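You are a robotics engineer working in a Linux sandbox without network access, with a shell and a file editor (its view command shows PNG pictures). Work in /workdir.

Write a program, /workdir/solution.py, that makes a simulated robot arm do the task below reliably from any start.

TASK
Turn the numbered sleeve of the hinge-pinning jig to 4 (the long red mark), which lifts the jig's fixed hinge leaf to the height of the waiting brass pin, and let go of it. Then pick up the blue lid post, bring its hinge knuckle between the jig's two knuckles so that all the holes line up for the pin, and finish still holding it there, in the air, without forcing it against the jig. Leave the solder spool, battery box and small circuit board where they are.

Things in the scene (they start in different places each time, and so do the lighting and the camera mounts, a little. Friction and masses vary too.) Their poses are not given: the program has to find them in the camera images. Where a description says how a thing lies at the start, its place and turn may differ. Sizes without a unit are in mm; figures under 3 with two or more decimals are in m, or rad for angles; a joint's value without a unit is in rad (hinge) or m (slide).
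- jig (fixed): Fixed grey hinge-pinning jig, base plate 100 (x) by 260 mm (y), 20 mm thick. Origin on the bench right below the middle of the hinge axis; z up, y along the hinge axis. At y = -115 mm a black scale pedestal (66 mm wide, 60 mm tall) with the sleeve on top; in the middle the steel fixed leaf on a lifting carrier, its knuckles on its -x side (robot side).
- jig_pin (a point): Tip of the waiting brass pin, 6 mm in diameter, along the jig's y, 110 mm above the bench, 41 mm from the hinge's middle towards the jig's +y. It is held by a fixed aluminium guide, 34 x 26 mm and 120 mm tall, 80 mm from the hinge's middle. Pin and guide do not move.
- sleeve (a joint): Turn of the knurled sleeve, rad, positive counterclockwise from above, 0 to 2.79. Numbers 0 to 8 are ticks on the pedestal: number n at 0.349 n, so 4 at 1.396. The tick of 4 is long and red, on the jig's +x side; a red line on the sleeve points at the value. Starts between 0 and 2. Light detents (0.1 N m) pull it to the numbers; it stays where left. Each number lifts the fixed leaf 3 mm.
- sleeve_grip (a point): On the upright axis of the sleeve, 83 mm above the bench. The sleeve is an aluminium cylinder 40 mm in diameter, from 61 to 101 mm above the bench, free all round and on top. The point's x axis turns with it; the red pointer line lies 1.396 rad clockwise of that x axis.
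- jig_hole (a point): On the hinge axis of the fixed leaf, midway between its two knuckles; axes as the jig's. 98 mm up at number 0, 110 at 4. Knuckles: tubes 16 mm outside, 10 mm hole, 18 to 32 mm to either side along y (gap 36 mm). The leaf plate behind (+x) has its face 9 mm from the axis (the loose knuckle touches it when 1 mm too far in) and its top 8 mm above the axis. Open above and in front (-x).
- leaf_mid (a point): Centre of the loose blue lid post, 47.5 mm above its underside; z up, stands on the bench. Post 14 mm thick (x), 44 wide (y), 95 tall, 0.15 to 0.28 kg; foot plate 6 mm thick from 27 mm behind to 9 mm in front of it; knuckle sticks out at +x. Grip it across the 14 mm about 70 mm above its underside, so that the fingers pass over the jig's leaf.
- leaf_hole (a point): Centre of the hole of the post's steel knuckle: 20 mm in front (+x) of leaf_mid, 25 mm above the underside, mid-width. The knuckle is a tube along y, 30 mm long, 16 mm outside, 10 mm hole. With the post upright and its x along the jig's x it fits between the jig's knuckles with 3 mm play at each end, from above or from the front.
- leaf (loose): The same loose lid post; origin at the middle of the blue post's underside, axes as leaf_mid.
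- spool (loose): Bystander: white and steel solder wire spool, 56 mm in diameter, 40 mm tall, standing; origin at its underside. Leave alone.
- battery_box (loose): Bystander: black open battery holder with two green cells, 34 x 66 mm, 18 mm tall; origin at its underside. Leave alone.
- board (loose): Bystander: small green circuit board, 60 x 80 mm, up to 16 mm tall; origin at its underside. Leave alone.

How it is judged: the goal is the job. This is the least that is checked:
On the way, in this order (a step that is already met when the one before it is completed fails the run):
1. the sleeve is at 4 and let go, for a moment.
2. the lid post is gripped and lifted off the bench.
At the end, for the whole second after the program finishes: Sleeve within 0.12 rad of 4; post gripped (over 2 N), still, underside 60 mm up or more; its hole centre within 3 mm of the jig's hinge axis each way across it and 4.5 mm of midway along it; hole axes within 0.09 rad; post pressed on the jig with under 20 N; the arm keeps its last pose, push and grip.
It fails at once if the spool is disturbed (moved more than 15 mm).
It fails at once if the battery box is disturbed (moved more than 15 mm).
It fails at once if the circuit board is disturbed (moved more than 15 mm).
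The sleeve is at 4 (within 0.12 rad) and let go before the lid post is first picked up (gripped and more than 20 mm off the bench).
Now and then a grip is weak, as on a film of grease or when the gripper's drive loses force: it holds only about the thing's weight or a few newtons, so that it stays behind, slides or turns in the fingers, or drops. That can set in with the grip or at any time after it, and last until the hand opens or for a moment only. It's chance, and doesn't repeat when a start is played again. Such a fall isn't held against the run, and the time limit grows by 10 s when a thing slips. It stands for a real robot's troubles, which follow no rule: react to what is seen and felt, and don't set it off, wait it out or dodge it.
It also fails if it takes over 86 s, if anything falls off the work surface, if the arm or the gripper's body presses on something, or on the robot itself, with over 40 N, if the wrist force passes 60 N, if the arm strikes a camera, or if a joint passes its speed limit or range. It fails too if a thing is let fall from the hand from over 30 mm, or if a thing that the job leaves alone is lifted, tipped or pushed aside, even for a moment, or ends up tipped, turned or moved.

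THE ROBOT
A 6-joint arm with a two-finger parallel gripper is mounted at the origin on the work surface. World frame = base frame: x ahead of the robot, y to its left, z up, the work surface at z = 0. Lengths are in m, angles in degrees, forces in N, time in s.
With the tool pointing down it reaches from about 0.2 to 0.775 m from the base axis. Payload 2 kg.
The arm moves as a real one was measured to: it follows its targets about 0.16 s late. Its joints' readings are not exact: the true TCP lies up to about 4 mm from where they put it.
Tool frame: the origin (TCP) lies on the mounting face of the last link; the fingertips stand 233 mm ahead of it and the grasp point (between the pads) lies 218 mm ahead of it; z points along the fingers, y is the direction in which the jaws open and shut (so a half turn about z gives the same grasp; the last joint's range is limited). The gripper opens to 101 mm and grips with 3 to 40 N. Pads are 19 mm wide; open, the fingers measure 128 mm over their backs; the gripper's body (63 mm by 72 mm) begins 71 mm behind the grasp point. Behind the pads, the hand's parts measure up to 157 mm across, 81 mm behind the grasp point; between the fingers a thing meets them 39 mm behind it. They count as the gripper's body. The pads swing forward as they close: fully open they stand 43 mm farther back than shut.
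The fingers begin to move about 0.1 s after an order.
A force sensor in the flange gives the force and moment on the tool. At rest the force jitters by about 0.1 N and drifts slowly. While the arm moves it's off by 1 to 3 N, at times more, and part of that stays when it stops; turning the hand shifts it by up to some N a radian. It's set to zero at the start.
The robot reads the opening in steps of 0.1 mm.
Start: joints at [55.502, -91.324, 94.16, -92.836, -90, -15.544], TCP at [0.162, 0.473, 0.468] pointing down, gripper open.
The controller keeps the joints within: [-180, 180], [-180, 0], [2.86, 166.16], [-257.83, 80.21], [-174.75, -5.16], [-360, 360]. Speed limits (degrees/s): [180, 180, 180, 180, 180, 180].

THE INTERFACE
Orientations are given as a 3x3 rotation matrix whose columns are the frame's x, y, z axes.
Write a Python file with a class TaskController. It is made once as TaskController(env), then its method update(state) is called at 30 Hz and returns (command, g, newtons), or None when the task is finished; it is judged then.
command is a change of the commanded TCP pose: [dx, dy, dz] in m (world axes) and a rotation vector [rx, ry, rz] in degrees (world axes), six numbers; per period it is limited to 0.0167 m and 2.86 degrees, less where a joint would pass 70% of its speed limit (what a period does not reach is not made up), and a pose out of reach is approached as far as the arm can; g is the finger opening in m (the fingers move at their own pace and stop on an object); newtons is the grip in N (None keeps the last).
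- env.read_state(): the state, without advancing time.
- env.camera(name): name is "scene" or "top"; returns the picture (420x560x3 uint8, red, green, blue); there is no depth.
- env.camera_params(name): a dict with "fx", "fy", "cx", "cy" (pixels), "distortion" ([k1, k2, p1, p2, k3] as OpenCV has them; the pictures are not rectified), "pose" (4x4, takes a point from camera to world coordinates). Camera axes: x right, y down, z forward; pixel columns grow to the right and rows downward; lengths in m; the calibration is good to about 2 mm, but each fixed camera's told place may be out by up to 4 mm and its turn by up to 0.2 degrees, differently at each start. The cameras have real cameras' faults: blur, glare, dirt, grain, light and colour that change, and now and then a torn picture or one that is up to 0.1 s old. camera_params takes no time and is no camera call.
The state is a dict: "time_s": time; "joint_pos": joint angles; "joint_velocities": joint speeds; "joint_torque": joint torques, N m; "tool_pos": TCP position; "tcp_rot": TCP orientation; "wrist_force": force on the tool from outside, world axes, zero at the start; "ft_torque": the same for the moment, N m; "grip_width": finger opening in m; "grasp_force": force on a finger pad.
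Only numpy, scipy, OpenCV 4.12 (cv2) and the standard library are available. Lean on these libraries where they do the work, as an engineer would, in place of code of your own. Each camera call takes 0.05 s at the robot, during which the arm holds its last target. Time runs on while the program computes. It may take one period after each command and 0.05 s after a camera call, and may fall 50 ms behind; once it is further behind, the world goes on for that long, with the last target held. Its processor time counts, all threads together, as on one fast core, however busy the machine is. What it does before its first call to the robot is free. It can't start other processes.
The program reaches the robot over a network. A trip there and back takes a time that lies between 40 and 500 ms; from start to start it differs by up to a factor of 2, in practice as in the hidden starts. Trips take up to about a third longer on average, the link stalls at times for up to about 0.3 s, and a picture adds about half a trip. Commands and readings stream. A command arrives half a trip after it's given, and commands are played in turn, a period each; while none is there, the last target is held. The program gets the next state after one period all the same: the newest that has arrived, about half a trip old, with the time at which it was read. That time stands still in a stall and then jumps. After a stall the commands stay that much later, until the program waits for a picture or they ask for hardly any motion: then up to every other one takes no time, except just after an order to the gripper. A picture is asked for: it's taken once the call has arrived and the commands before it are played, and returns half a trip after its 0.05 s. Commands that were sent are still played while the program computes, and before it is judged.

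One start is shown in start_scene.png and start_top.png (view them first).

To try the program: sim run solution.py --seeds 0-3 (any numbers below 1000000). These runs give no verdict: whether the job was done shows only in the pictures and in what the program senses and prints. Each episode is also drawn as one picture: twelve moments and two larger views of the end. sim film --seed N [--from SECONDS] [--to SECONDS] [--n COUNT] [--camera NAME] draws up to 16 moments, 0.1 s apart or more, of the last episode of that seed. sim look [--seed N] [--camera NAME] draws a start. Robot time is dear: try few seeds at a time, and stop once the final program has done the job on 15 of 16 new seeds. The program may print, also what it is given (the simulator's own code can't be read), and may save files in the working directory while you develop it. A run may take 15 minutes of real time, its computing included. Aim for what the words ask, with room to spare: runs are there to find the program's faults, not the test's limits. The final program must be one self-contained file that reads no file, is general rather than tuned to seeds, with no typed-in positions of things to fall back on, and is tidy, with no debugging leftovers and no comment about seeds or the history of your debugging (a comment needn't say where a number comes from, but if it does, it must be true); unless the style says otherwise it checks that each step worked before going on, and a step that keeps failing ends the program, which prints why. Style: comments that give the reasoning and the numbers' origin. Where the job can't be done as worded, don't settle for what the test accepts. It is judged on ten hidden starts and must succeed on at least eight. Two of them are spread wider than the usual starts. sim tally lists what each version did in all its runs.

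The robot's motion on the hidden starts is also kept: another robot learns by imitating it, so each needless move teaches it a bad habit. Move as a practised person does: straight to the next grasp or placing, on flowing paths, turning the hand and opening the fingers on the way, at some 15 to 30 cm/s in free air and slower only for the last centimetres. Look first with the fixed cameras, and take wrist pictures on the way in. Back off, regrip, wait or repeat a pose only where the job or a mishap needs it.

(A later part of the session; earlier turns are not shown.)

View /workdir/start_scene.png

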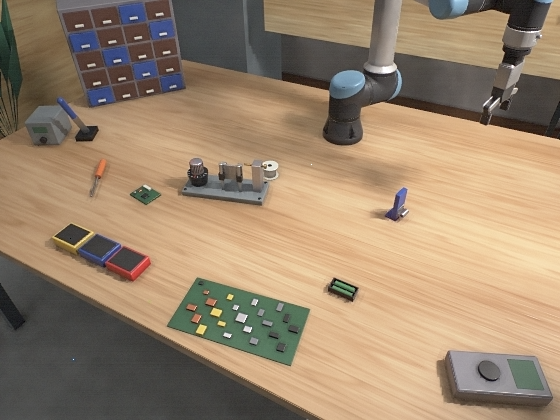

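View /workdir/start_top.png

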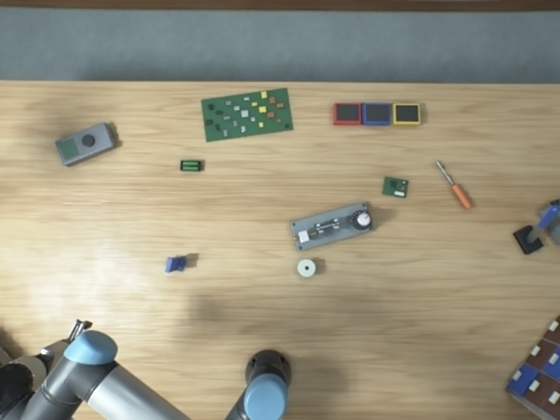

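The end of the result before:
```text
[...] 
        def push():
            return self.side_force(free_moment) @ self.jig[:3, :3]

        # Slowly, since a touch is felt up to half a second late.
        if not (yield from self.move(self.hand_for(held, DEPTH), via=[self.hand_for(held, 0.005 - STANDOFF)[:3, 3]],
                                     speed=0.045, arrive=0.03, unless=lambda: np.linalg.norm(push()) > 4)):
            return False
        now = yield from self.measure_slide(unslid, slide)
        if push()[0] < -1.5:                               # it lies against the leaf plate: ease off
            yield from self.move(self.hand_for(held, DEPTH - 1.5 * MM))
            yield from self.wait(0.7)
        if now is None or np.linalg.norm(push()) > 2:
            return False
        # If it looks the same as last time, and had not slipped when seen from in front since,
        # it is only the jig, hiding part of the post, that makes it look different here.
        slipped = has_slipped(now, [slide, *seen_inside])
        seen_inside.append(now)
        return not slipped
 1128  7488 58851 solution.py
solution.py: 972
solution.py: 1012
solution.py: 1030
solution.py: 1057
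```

```bash
cd /workdir && sed -n 1,560p solution.py
```

```bash
cd /workdir && sed -n 560,860p solution.py
```

```bash
cd /workdir && sed -n 860,1130p solution.py; cat dev.py
```

```text
"""Hinge-pinning jig: set the sleeve to 4, then hold the lid post's knuckle in line with the pin.

The cameras and the arm are each out by several millimetres, more than the hinge allows, so
the final placing rests on measurements relative to the jig:
  * drawn models are fitted to the pictures to find the jig, its pointer and the post;
  * while the hand turns the sleeve, the wrist sensor tells where the sleeve's axis lies in
    the arm's own coordinates, which ties the jig and both cameras to the arm;
  * just in front of the hinge, the scene camera measures how the post sits in the fingers.

Lengths are in m and angles in rad, except that models are given in mm. A "hand" pose is
that of the grasp point, with the tool's axes.
"""
import cv2
import numpy as np
from scipy.ndimage import gaussian_filter1d
from scipy.spatial.transform import Rotation

cv2.setNumThreads(1)              # all threads' time is charged, so more of them gain nothing
MM = 1e-3
UP = np.array([0.0, 0.0, 1.0])

# From the task's description.
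PERIOD = 1 / 30
GRASP_AHEAD = 0.218
SLEEVE_AXIS = np.array([0.0, -0.115, 0.0])
SLEEVE_WIDTH = 0.040
SLEEVE_STEP = 0.349
SLEEVE_GOAL = 4                   # at this number the pointer lies along the jig's +x
HINGE = np.array([0.0, 0.0, 0.110])
POST_HOLE = np.array([0.020, 0.0, 0.025])
POST_GRASP = np.array([0.0, 0.0, 0.070])
POST_MIDDLE = np.array([0.0, 0.0, 0.0475])
POST_THICKNESS, POST_WIDTH = 0.014, 0.044


class Failure(Exception):
    """The job cannot go on; the message says why."""


class PostLost(Exception):
    """The post is not, or no longer, between the fingers."""


class BadGrip(Exception):
    """The post is still between the fingers, but must be put down and gripped afresh."""


# ---------------------------------------------------------------- geometry

def pose(position=(0, 0, 0), rotvec=(0, 0, 0)):
    T = np.eye(4)
    T[:3, :3] = cv2.Rodrigues(np.array(rotvec, float))[0]
    T[:3, 3] = position
    return T


def frame(position, rotation):
    T = pose(position)
    T[:3, :3] = rotation
    return T


def apply(T, points):
    return np.asarray(points) @ T[:3, :3].T + T[:3, 3]


def about(point, shift, rotvec):
    """A turn about `point`, followed by a shift."""
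    return pose(point + np.asarray(shift), rotvec) @ pose(-point)


def on_bench(q):
    """Upright pose from (x, y, yaw)."""
    return pose((q[0], q[1], 0), (0, 0, q[2]))


def yaw_of(T):
    return np.arctan2(T[1, 0], T[0, 0])


def is_upright(T):
    return T[2, 2] > 0.95


def unit(v):
    return v / np.linalg.norm(v)


def rotvec_between(A, B):
    return Rotation.from_matrix(B[:3, :3] @ A[:3, :3].T).as_rotvec()


def hand_axes(jaws, fingers=-UP):
    """Tool orientation with the fingers along `fingers`, opening as nearly as can be along `jaws`."""
    x = unit(np.cross(jaws, fingers))
    return np.column_stack([x, np.cross(fingers, x), fingers])


# ---------------------------------------------------------------- models

class Prism:
    """Convex part of a model: an outline drawn out along one axis."""

    def __init__(self, outline, axis, span, paint=None):
        n = len(outline)
        self.points = MM * np.vstack([np.insert(np.array(outline, float), axis, end, axis=1) for end in span])
        self.faces = [np.arange(n), np.arange(n, 2 * n)]
        self.faces += [np.array([i, (i + 1) % n, (i + 1) % n + n, i + n]) for i in range(n)]
        self.centres = np.array([self.points[face].mean(0) for face in self.faces])
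        self.normals = self.centres - self.points.mean(0)
        # Faces of one paint that look the same way share a shade; a round side has just one.
        self.shades = [(paint or id(self), k if n == 4 else min(k, 2)) for k in range(n + 2)]


def box(x, y, z, paint=None):
    return Prism([(x[0], y[0]), (x[1], y[0]), (x[1], y[1]), (x[0], y[1])], 2, z, paint)


def cylinder(centre, radius, span, axis=2):
    a = np.linspace(0, 2 * np.pi, 20 if radius > 10 else 10, endpoint=False)
    return Prism(np.c_[np.cos(a), np.sin(a)] * radius + centre, axis, span)


class Model:
    def __init__(self, parts):
        self.parts = parts
        self.points = np.vstack([part.points for part in parts])
        self.starts = np.cumsum([0] + [len(part.points) for part in parts])
        self.low = np.array([part.points.min(0) for part in parts])
        self.high = np.array([part.points.max(0) for part in parts])

    def polygons(self, eye):
        """(shade number, point indices) of the faces turned to the eye, farthest first."""
        # Part i lies beyond part j if a plane between their boxes has the eye on j's side.
        below = self.high[:, None] <= self.low[None] + 1e-6
        above = below.transpose(1, 0, 2)
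        beyond = ((below & (eye > self.high)[:, None]) | (above & (eye < self.low)[:, None])).any(2)
        must_precede = beyond & ~beyond.T
        left, numbers, polygons = list(range(len(self.parts))), {}, []
        while left:
            i = left.pop(int(np.argmin(must_precede[np.ix_(left, left)].sum(0))))
            part = self.parts[i]
            for k in np.flatnonzero(((eye - part.centres) * part.normals).sum(1) > 0):
                number = numbers.setdefault(part.shades[k], len(numbers) + 1)
                polygons.append((number, part.faces[k] + self.starts[i]))
        return polygons

    def near(self, points, margin):
        """Whether any of the points comes within `margin` of a part's box."""
        points = points[:, None]
        return ((points > self.low - margin) & (points < self.high + margin)).all(2).any()


def jig_model(hinge_height):
    """Sizes that the task does not give (plate offset, screws, waist, carrier) were fitted to pictures."""
    return Model(
        [box((-45.5, 54.5), (-154.5, 104.5), (0, 20))]
        + [cylinder((x, y), 5.3, (20, 21.5)) for x in (-36.3, 45.3) for y in (-145.7, 95.3)]
        + [cylinder((0, -115), r, span) for r, span in ((26, (20, 54)), (33, (54, 60)), (20, (60, 101)))]
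        + [box((-17, 17), (67, 93), (20, 120))]
        + [cylinder((20, y), 5.5, (20, 119)) for y in (-27.5, 27.5)]
        + [box((9, 13), (-32, 32), (hinge_height - 42, hinge_height + 8))]
        + [cylinder((0, hinge_height), 8, span, axis=1) for span in ((-32, -18), (18, 32))])


JIG_AT_START, JIG_AT_FOUR = jig_model(101), jig_model(110)
JIG_TALL_PARTS = Model(JIG_AT_FOUR.parts[5:])
# About half a millimetre under size, which fits the pictures best; the steel parts that
# carry the knuckle were sized from pictures too.
POST = Model([box((-26.3, 9), (-21.5, 21.5), (0, 5.5), "blue"), box((-6.5, 6.5), (-21.5, 21.5), (5.5, 94.5), "blue"),
              box((6.5, 8.5), (-18.5, 18.5), (5.5, 43), "steel"), box((8.5, 12), (-14, 14), (10, 28), "steel"),
              cylinder((20, 25), 8, (-15, 15), axis=1)])
# What the hand hides of a post that it holds, in the post's frame.
FINGERS_ON_POST = Model([box((7, 20), (-10, 10), (55, 90)), box((-24, 26), (-11, 11), (95, 150))])
# Ways the post can rest, as turns from upright. From its outline: standing, on either side,
# on its back (foot and top), and on its front (knuckle and top, knuckle and foot, or flat
# on the jig's plate with the knuckle hanging over the edge).
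RESTS = np.radians([(0, 0, 0), (90, 0, 0), (-90, 0, 0), (0, -103, 0), (0, 107, 0), (0, 41, 0), (0, 90, 0)])


# ---------------------------------------------------------------- fitting models to pictures

class Camera:
    def __init__(self, params, blur, halo):
        self.focal = np.array([params["fx"], params["fy"]])
        self.centre = np.array([params["cx"], params["cy"]])
        self.distortion = params["distortion"]
        self.pose = np.array(params["pose"], float)
        # Brightness is blurred by `blur` pixels, and sharpening leaves a halo along edges.
        soft, wide = (cv2.getGaussianKernel(7, sigma) for sigma in (blur, np.hypot(blur, 1.0)))
        self.smear = ((1 + halo) * soft @ soft.T - halo * wide @ wide.T).astype(np.float32)

    def project(self, points):
        """Pixels of world points; cv2.projectPoints would spend its time on unused Jacobians."""
        p = (points - self.pose[:3, 3]) @ self.pose[:3, :3]
        x, y = p[..., 0] / p[..., 2], p[..., 1] / p[..., 2]
        k1, k2, p1, p2, k3 = self.distortion
        r2 = x * x + y * y
        scale = 1 + r2 * (k1 + r2 * (k2 + r2 * k3)) + 2 * (p1 * y + p2 * x)
        return np.stack([x * scale + p2 * r2, y * scale + p1 * r2], -1) * self.focal + self.centre

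    def sample(self, image, points):
        """The image's values at a 2-D array of world points."""
        pixels = self.project(points).astype(np.float32)
        return cv2.remap(image, pixels, None, cv2.INTER_LINEAR, borderMode=cv2.BORDER_REPLICATE)


class Match:
    """Compares a drawing of a model with the patch of a picture around pose T.

    Light and colours change, so each face's colour is solved for by least squares and only
    the shape counts. Smooth shading and glare are filtered out on both sides.
    """
    FINE = 5                      # drawing steps per pixel
    COLOUR_BLUR = 1.6             # pixels, fitted: the cameras smear colour more than brightness

    def __init__(self, camera, picture, model, T, margin=7):
        self.camera, self.model = camera, model
        pixels = camera.project(apply(T, model.points))
        limit = np.array(picture.shape[1::-1])
        self.corner = np.clip(pixels.min(0).astype(int) - margin, 0, limit - 8)
        end = np.clip(pixels.max(0).astype(int) + margin + 1, self.corner + 8, limit)
        w, h = self.size = tuple(end - self.corner)
        self.patch = picture[self.corner[1]:end[1], self.corner[0]:end[0]].astype(np.float32)
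        planes = cv2.split(cv2.cvtColor(self.patch, cv2.COLOR_RGB2YCrCb))
        self.target = np.array([self.detail(plane).ravel() for plane in planes])
        self.mask = np.ones(h * w, np.float32)
        self.pixel_of = np.arange(h * w, dtype=np.int32).reshape(h, w).repeat(self.FINE, 0).repeat(self.FINE, 1)

    @staticmethod
    def detail(image):
        return image - 0.85 * cv2.blur(image, (9, 9))

    def soften(self, image, plane):
        if plane == 0:
            return cv2.filter2D(image, -1, self.camera.smear)
        return cv2.GaussianBlur(image, (0, 0), self.COLOUR_BLUR)

    def polygons(self, model, T):
        return model.polygons(apply(np.linalg.inv(T), self.camera.pose[:3, 3]))

    def draw(self, model, T, polygons):
        """Fine picture of shade numbers, 0 for the background."""
        pixels = self.camera.project(apply(T, model.points))
        sixteenths = np.round(((pixels - self.corner + 0.5) * self.FINE - 0.5) * 16).astype(np.int32)
        shades = np.zeros(self.pixel_of.shape, np.uint8)
        for shade, face in polygons:
            cv2.fillConvexPoly(shades, sixteenths[face], shade, shift=4)
        return shades

    def ignore(self, model, T):
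        """Leave out the pixels that another thing covers, and their neighbours."""
        covered = (self.draw(model, T, self.polygons(model, T)) > 0).astype(np.float32)
        covered = cv2.resize(covered, self.size, interpolation=cv2.INTER_AREA)
        self.mask *= cv2.dilate(covered, np.ones((3, 3))).ravel() < 0.7

    def paint(self, T, polygons, colours):
        shades = self.draw(self.model, T, polygons)
        planes = []
        for plane, values in enumerate(colours):
            fine = cv2.LUT(shades, np.resize(values, 256).astype(np.float32))
            coarse = cv2.resize(fine, self.size, interpolation=cv2.INTER_AREA)
            planes.append(self.soften(self.detail(coarse), plane).ravel())
        return np.array(planes)

    def variance(self, planes):
        """Per plane, over the pixels in use; the floor stands for rounding noise."""
        return planes ** 2 @ self.mask / max(self.mask.sum(), 1) + 0.3

    def explain(self, T):
        """The polygons at pose T, their best colours, and what is left of the patch."""
        polygons = self.polygons(self.model, T)
        (w, h), n = self.size, max(shade for shade, _ in polygons) + 1
        counts = np.bincount((self.pixel_of * n + self.draw(self.model, T, polygons)).ravel(), minlength=h * w * n)
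        cover = self.detail(counts.reshape(h, w, n).astype(np.float32) / self.FINE ** 2)
        bright, colour = (self.soften(cover, plane).reshape(-1, n) for plane in (0, 1))
        colours, residual = [], []
        for A, target in zip((bright, colour, colour), self.target):
            used = A.T * self.mask
            colours.append(np.linalg.solve(used @ A + 1e-3 * np.eye(n), used @ target))
            residual.append(target - A @ colours[-1])
        return polygons, colours, np.array(residual)

    def cost(self, T):
        """Log of the share of the patch's contrast that stays unexplained: 0 for no likeness."""
        mean = self.target @ self.mask / max(self.mask.sum(), 1)
        return np.log(self.variance(self.explain(T)[2]) / self.variance(self.target - mean[:, None])).mean()

    def equations(self, place, q, steps):
        """Gauss-Newton normal equations for the pose place(q), in units of `steps`."""
        polygons, colours, residual = self.explain(place(q))
        J = np.array([(self.paint(place(q + d / 2), polygons, colours)
                       - self.paint(place(q - d / 2), polygons, colours)).ravel() for d in np.diag(steps)])
        # Cauchy weights, as highlights and shadows are not in the model.
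        weighted = J * (self.mask / (self.variance(residual)[:, None] + residual ** 2 / 3)).ravel()
        return weighted @ J.T, weighted @ residual.ravel()


def cost(matches, T):
    return np.mean([match.cost(T) for match in matches])


def fit(matches, place, q, steps, rounds=10):
    """Refine the parameters q of the pose place(q). `steps` each move the drawing by about half a pixel."""
    q, steps = np.array(q, float), np.array(steps)
    for _ in range(rounds):
        H, g = map(sum, zip(*(match.equations(place, q, steps) for match in matches)))
        move = np.linalg.solve(H + 0.01 * np.eye(len(q)), g)
        # The colours are held during a step, which makes it fall short: stretch it.
        q += np.clip(1.3 * move, -3, 3) * steps
        if np.abs(move).max() < 0.05:
            break
    return q


# ---------------------------------------------------------------- finding things

# Costs above these mean "not seen". Good fits in practice pictures scored well below them.
JIG_SEEN, POST_SEEN, FALLEN_POST_SEEN, HELD_POST_SEEN = -0.25, -0.8, -0.8, -0.55
# The held post is seen this much too high on average, by comparison with touching the jig.
HELD_POST_BIAS = 1.5 * MM


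def bench_grid(cell, z):
    """World points at height z in front of the robot, and which of them it can reach."""
    x, y = np.meshgrid(np.arange(0.0, 0.9, cell), np.arange(-0.75, 0.75, cell), indexing="ij")
    return np.dstack([x, y, np.full_like(x, z)]), (np.hypot(x, y) > 0.2) & (np.hypot(x, y) < 0.775)


def coolness(picture):
    """Log ratio of blue to red, less that of the wood around; shadows hardly change it."""
    p = picture.astype(np.float32) + 8
    ratio = np.log(p[..., 2] / p[..., 0])
    wood = cv2.medianBlur(np.clip(ratio[::4, ::4] * 100 + 128, 0, 255).astype(np.uint8), 31)
    return ratio - cv2.resize(wood.astype(np.float32) / 100 - 1.28, ratio.shape[::-1])


def spot_jig(cameras, pictures):
    """Rough (x, y, yaw) of the jig: a grey 100 x 260 mm rectangle with wood all round."""
    cell = 6 * MM
    grid, reach = bench_grid(cell, 20 * MM)
    # The top view counts more, as the jig's tall parts hide less of the plate in it.
    grey = sum(share * np.clip(cameras[name].sample(coolness(pictures[name]), grid), 0, 0.4)
               for name, share in (("top", 0.7), ("scene", 0.3)))
    u, v = np.meshgrid(*2 * [np.arange(-28, 29) * cell], indexing="ij")
    best_score, best = -np.inf, None
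    for yaw in np.radians(np.arange(-88, 90, 4)):          # half a turn: the knuckles face the robot
        x, y = np.abs(u * np.cos(yaw) + v * np.sin(yaw)), np.abs(v * np.cos(yaw) - u * np.sin(yaw))
        plate = (x < 0.05) & (y < 0.13)
        rim = (x < 0.068) & (y < 0.148) & ~plate
        score = cv2.filter2D(grey, -1, (plate / plate.sum() - rim / rim.sum()).astype(np.float32)) * reach
        i = np.unravel_index(score.argmax(), score.shape)
        if score[i] > best_score:
            origin = apply(on_bench([*grid[i][:2], yaw]), -JIG_AT_START.parts[0].points.mean(0))
            best_score, best = score[i], np.array([*origin[:2], yaw])
    return best


def find_jig(cameras, pictures):
    """The jig's (x, y, yaw) for each camera, as their calibrations differ; None if in doubt."""
    q, found = spot_jig(cameras, pictures), {}
    for name in ("top", "scene"):
        match = Match(cameras[name], pictures[name], JIG_AT_START, on_bench(q))
        q = found[name] = fit([match], on_bench, q, (1.5 * MM, 1.5 * MM, 0.012), rounds=15)
        if match.cost(on_bench(q)) > JIG_SEEN:
            return None
    return found if (np.abs(found["top"] - found["scene"]) < (0.025, 0.025, 0.03)).all() else None


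def read_sleeve(cameras, pictures, jig):
    """The sleeve's turn from its pointer line, as a list of one reading, or of none if no line stands out."""
    turns = np.radians(np.arange(-20.0, 340.0))
    bearing = turns - SLEEVE_GOAL * SLEEVE_STEP
    outward = np.c_[np.cos(bearing), np.sin(bearing), 0 * turns]

    def ring(name, radii, heights):
        """Brightness and redness along the line, for each turn. Redness is 0 for grey and for wood."""
        line = np.array([SLEEVE_AXIS + MM * (r * outward + z * UP) for r, z in np.broadcast(radii, heights)])
        planes = cv2.cvtColor(pictures[name].astype(np.float32), cv2.COLOR_RGB2YCrCb)
        bright, cr, cb = cameras[name].sample(planes, apply(jig, line)).mean(0).T
        red = gaussian_filter1d(cr + 0.7 * cb, 5, mode="wrap")
        return bright / bright.mean(), red - np.median(red)

    # Each clue is scaled so that its usual peak is about 1, or 0.5 for the less exact ones.
    # On top the line fits best taken as 1 mm proud of the sleeve.
    score = np.zeros_like(turns)
    if "top" in pictures:
        bright, red = ring("top", np.linspace(7, 16, 7), 102)
        score += red / 5 + gaussian_filter1d(bright, 11, order=2, mode="wrap") * 11 ** 2 / 0.05
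    if "scene" in pictures:
        score += ring("scene", np.linspace(7, 16, 7), 102)[1] / 12
        # The line runs on down the sleeve's side, which only helps where that faces the camera.
        facing = outward @ unit(apply(np.linalg.inv(jig), cameras["scene"].pose[:3, 3]) * (1, 1, 0))
        score += ring("scene", 20.5, np.linspace(72, 96, 9))[1] / 8 * np.clip(4 * facing - 0.6, 0, 1)
    best = score[:200].argmax()                            # the sleeve's range, and 20 degrees each way
    # In practice pictures the peak fell 2 degrees short of the felt detents, on average.
    return [turns[best] + np.radians(2)] if score[best] > 0.25 else []


def sleeve_number(readings):
    """The number nearest to the readings, each of which is good to about 0.06 rad."""
    return int(np.clip(round(np.mean(readings) / SLEEVE_STEP), 0, 8)) if readings else None


def pooled(seen, earlier):
    """A new reading together with the earlier ones that it does not plainly contradict."""
    return seen + [reading for reading in earlier if seen and abs(reading - seen[0]) < 0.25]


def detent_offset(turned, twist):
    """How far past a number the sleeve was when gripped, from the wave that its detents put on
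    the twisting moment (0.13 N m, with 0.015 N m of noise). None if the wave did not keep in
    step with the hand's turn, which means that the sleeve slipped."""
    under_way = np.abs(turned) > 0.07
    phase = 2 * np.pi * turned[under_way] / SLEEVE_STEP
    # Side loads add a slow trend, which only a turn of well over one wave can tell apart.
    trend = phase * (np.abs(phase).max(initial=0) > 3 * np.pi)
    A = np.c_[-np.sin(phase), -np.cos(phase), np.ones_like(phase), trend]
    wave = np.linalg.lstsq(A, twist[under_way], rcond=None)[0]
    if np.hypot(*wave[:2]) < 0.08 or np.std(twist[under_way] - A @ wave) > 0.03:
        return None
    return np.arctan2(wave[1], wave[0]) / (2 * np.pi) * SLEEVE_STEP


def blueness(picture):
    """Cooler than wood, and more so in blue than in green, unlike the jig and the circuit boards."""
    p, cool = picture.astype(np.float32) + 8, coolness(picture)
    return np.clip(np.minimum(cool, 0.15 + 2 * np.log(p[..., 2] / p[..., 1])), 0, 0.8) * (cool > 0.1)


def spot_post(cameras, blues, heights):
    """The likeliest few points for the post: small patches where the cameras see blue at the given heights."""
    grid, reach = bench_grid(5 * MM, 0)
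    # The constant keeps a smudged lens from vetoing the other one.
    both = np.prod([np.sqrt(0.05 + np.mean([cameras[name].sample(blue, grid + z * UP) for z in heights], axis=0))
                    for name, blue in blues.items()], axis=0)
    score = (cv2.GaussianBlur(both, (0, 0), 2) - cv2.GaussianBlur(both, (0, 0), 10)) * reach
    peaks = score == cv2.dilate(score, np.ones((15, 15)))
    return grid[peaks][np.argsort(-score[peaks])[:3]]


def fit_standing_post(cameras, pictures, jig, spot, yaws):
    """The best (cost, pose) of a post standing on the bench near the spot."""
    matches = [Match(cameras[name], picture, POST, pose(spot), margin=10) for name, picture in pictures.items()]
    for match in matches:
        match.ignore(JIG_AT_FOUR, jig)
    guesses = [[*spot[:2], yaw] for yaw in yaws]
    # All guesses get a short refinement, and the best few a full one.
    for rounds, keep in ((2, 4), (8, 1)):
        guesses = [fit(matches, on_bench, q, (2 * MM, 2 * MM, 0.06), rounds) for q in guesses]
        guesses = sorted(guesses, key=lambda q: cost(matches, on_bench(q)))[:keep]
    return cost(matches, on_bench(guesses[0])), on_bench(guesses[0])


def find_standing_post(cameras, pictures, jig):
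    """The pose of the post as it stands at the start, or None."""
    for spot in spot_post(cameras, {name: blueness(p) for name, p in pictures.items()}, (0.02, 0.05, 0.08)):
        likeness, post = fit_standing_post(cameras, pictures, jig, spot, np.radians(np.arange(0, 360, 30)))
        if likeness < POST_SEEN:
            return post
    return None


class BlobMatch(Match):
    """A Match of the post that looks only at the blue blob near a spot and at the blob's rim,
    since after a fall the jig or a bystander may be right beside it."""

    def __init__(self, camera, picture, blue, jig, spot):
        super().__init__(camera, picture, Model([box((-80, 80), (-80, 80), (0, 95))]), pose(spot), margin=2)
        self.model = POST
        self.ignore(JIG_TALL_PARTS, jig)
        (u, v), (w, h) = self.corner, self.size
        blue = blue[v:v + h, u:u + w]
        _, pieces, stats, _ = cv2.connectedComponentsWithStats((blue >= 0.6 * blue.max()).astype(np.uint8))
        areas = np.r_[0, stats[1:, cv2.CC_STAT_AREA]]
        # The steel leaf can split the blob, so take the hull of its larger pieces.
        hull = cv2.convexHull(np.argwhere(areas[pieces] >= 0.08 * areas.max())[:, ::-1].astype(np.int32))
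        self.hull = cv2.fillConvexPoly(np.zeros(picture.shape[:2], np.float32), hull + self.corner, 1.0)
        self.mask *= cv2.dilate(self.hull[v:v + h, u:u + w], np.ones((11, 11))).ravel()


def fit_fallen_post(cameras, pictures, blues, jig, spot):
    """The best (cost, pose) of a post lying anyhow near the spot, on the bench or on the jig's plate."""
    matches = [BlobMatch(cameras[name], pictures[name], blues[name], jig, spot) for name in ("top", "scene")]
    x, y = np.meshgrid(*2 * [np.arange(-0.1, 0.1, 2 * MM)])
    on_plate = JIG_AT_FOUR.near(apply(np.linalg.inv(jig), [spot]), 0.03)
    guesses = []
    for rest in RESTS:
        for floor in (0, 0.02) if on_plate else (0,):
            lying = pose(rotvec=rest) @ pose(-POST_MIDDLE)
            # Put the post's middle about where the top camera sees the blob's.
            plane = spot + np.dstack([x, y, np.full_like(x, floor - apply(lying, POST.points)[:, 2].min())])
            middle = np.average(plane.reshape(-1, 3), 0, cameras["top"].sample(matches[0].hull, plane).ravel() + 1e-9)
            guesses += [pose(middle, yaw * UP) @ lying for yaw in np.radians(np.arange(0, 360, 15))]

    def refine(T, free, rounds):
        """Move T about the post's middle in the `free` ones of x, y, z and the turns about them."""
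        def place(q):
            motion = np.eye(6)[:, free] @ q
            return about(apply(T, POST_MIDDLE), motion[:3], motion[3:]) @ T
        return place(fit(matches, place, np.zeros(len(free)), np.repeat([2 * MM, 0.05], 3)[free], rounds))

    for keep, rounds in ((24, 3), (4, 10)):
        guesses = [refine(T, [0, 1, 5], rounds) for T in sorted(guesses, key=lambda T: cost(matches, T))[:keep]]
    # It may lean on something instead, but that freedom has to earn a clearly better fit.
    leaning = [refine(T, [0, 1, 2, 3, 4, 5], 12) for T in guesses[:2]]
    return min([(cost(matches, T), T) for T in guesses] + [(cost(matches, T) + 0.25, T) for T in leaning],
               key=lambda result: result[0])


def find_fallen_post(cameras, pictures, jig):
    """The pose of the post after a fall, or None."""
    blues = {name: blueness(picture) for name, picture in pictures.items()}
    for spot in spot_post(cameras, blues, (0.015, 0.03, 0.045))[:2]:
        likeness, post = fit_fallen_post(cameras, pictures, blues, jig, spot)
        if likeness < FALLEN_POST_SEEN:
            return post
    return None


def find_clutter(camera, picture, post):
    """Pixels that show something other than bare bench or the post, and their neighbours."""
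    clutter = (coolness(picture) > 0.2).astype(np.float32)
    outline = cv2.convexHull(np.round(camera.project(apply(post, POST.points))).astype(np.int32))
    cv2.fillConvexPoly(clutter, outline, 0)
    cv2.polylines(clutter, [outline], True, 0, thickness=9)          # the post's colour bleeds outward
    return cv2.dilate(clutter, np.ones((3, 3)))


def slid(q):
    """The post's shift in the fingers (along its y and z, and a turn), all that flat pads allow."""
    return about(POST_GRASP, (0, q[0], q[1]), (q[2], 0, 0))


def find_held_post(camera, picture, jig, unslid, last):
    """The parameters of slid() for the post in the hand, or None. `last` is the latest estimate."""
    match = Match(camera, picture, POST, unslid @ slid(last), margin=8)
    match.ignore(FINGERS_ON_POST, unslid)
    match.ignore(JIG_AT_FOUR, jig)

    def place(q):
        return unslid @ slid(q)

    guesses = [last + (y * MM, z * MM, turn) for y in (-5, 0, 5) for z in range(-28, 9, 4) for turn in (-0.15, 0, 0.15)]
    guesses = [last] + sorted(guesses, key=lambda q: match.cost(place(q)))[:2]
    q = min((fit([match], place, q, (1.2 * MM, 1.5 * MM, 0.03)) for q in guesses), key=lambda q: match.cost(place(q)))
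    return q - (0, HELD_POST_BIAS, 0) if match.cost(place(q)) < HELD_POST_SEEN else None


def has_slipped(slide, references):
    """Whether the post sits lower in the fingers, or more turned, than in each of the reference
    slides. The limits are about three times the scatter of find_held_post()."""
    return all(slide[1] < z - 3.3 * MM or abs(slide[2] - turn) > 0.055 for _, z, turn in references)


# ---------------------------------------------------------------- paths

FAST = 0.28                       # m/s in free air
SLOW = 0.06                       # m/s for the last centimetre
ACCELERATION = 0.7                # m/s^2
```

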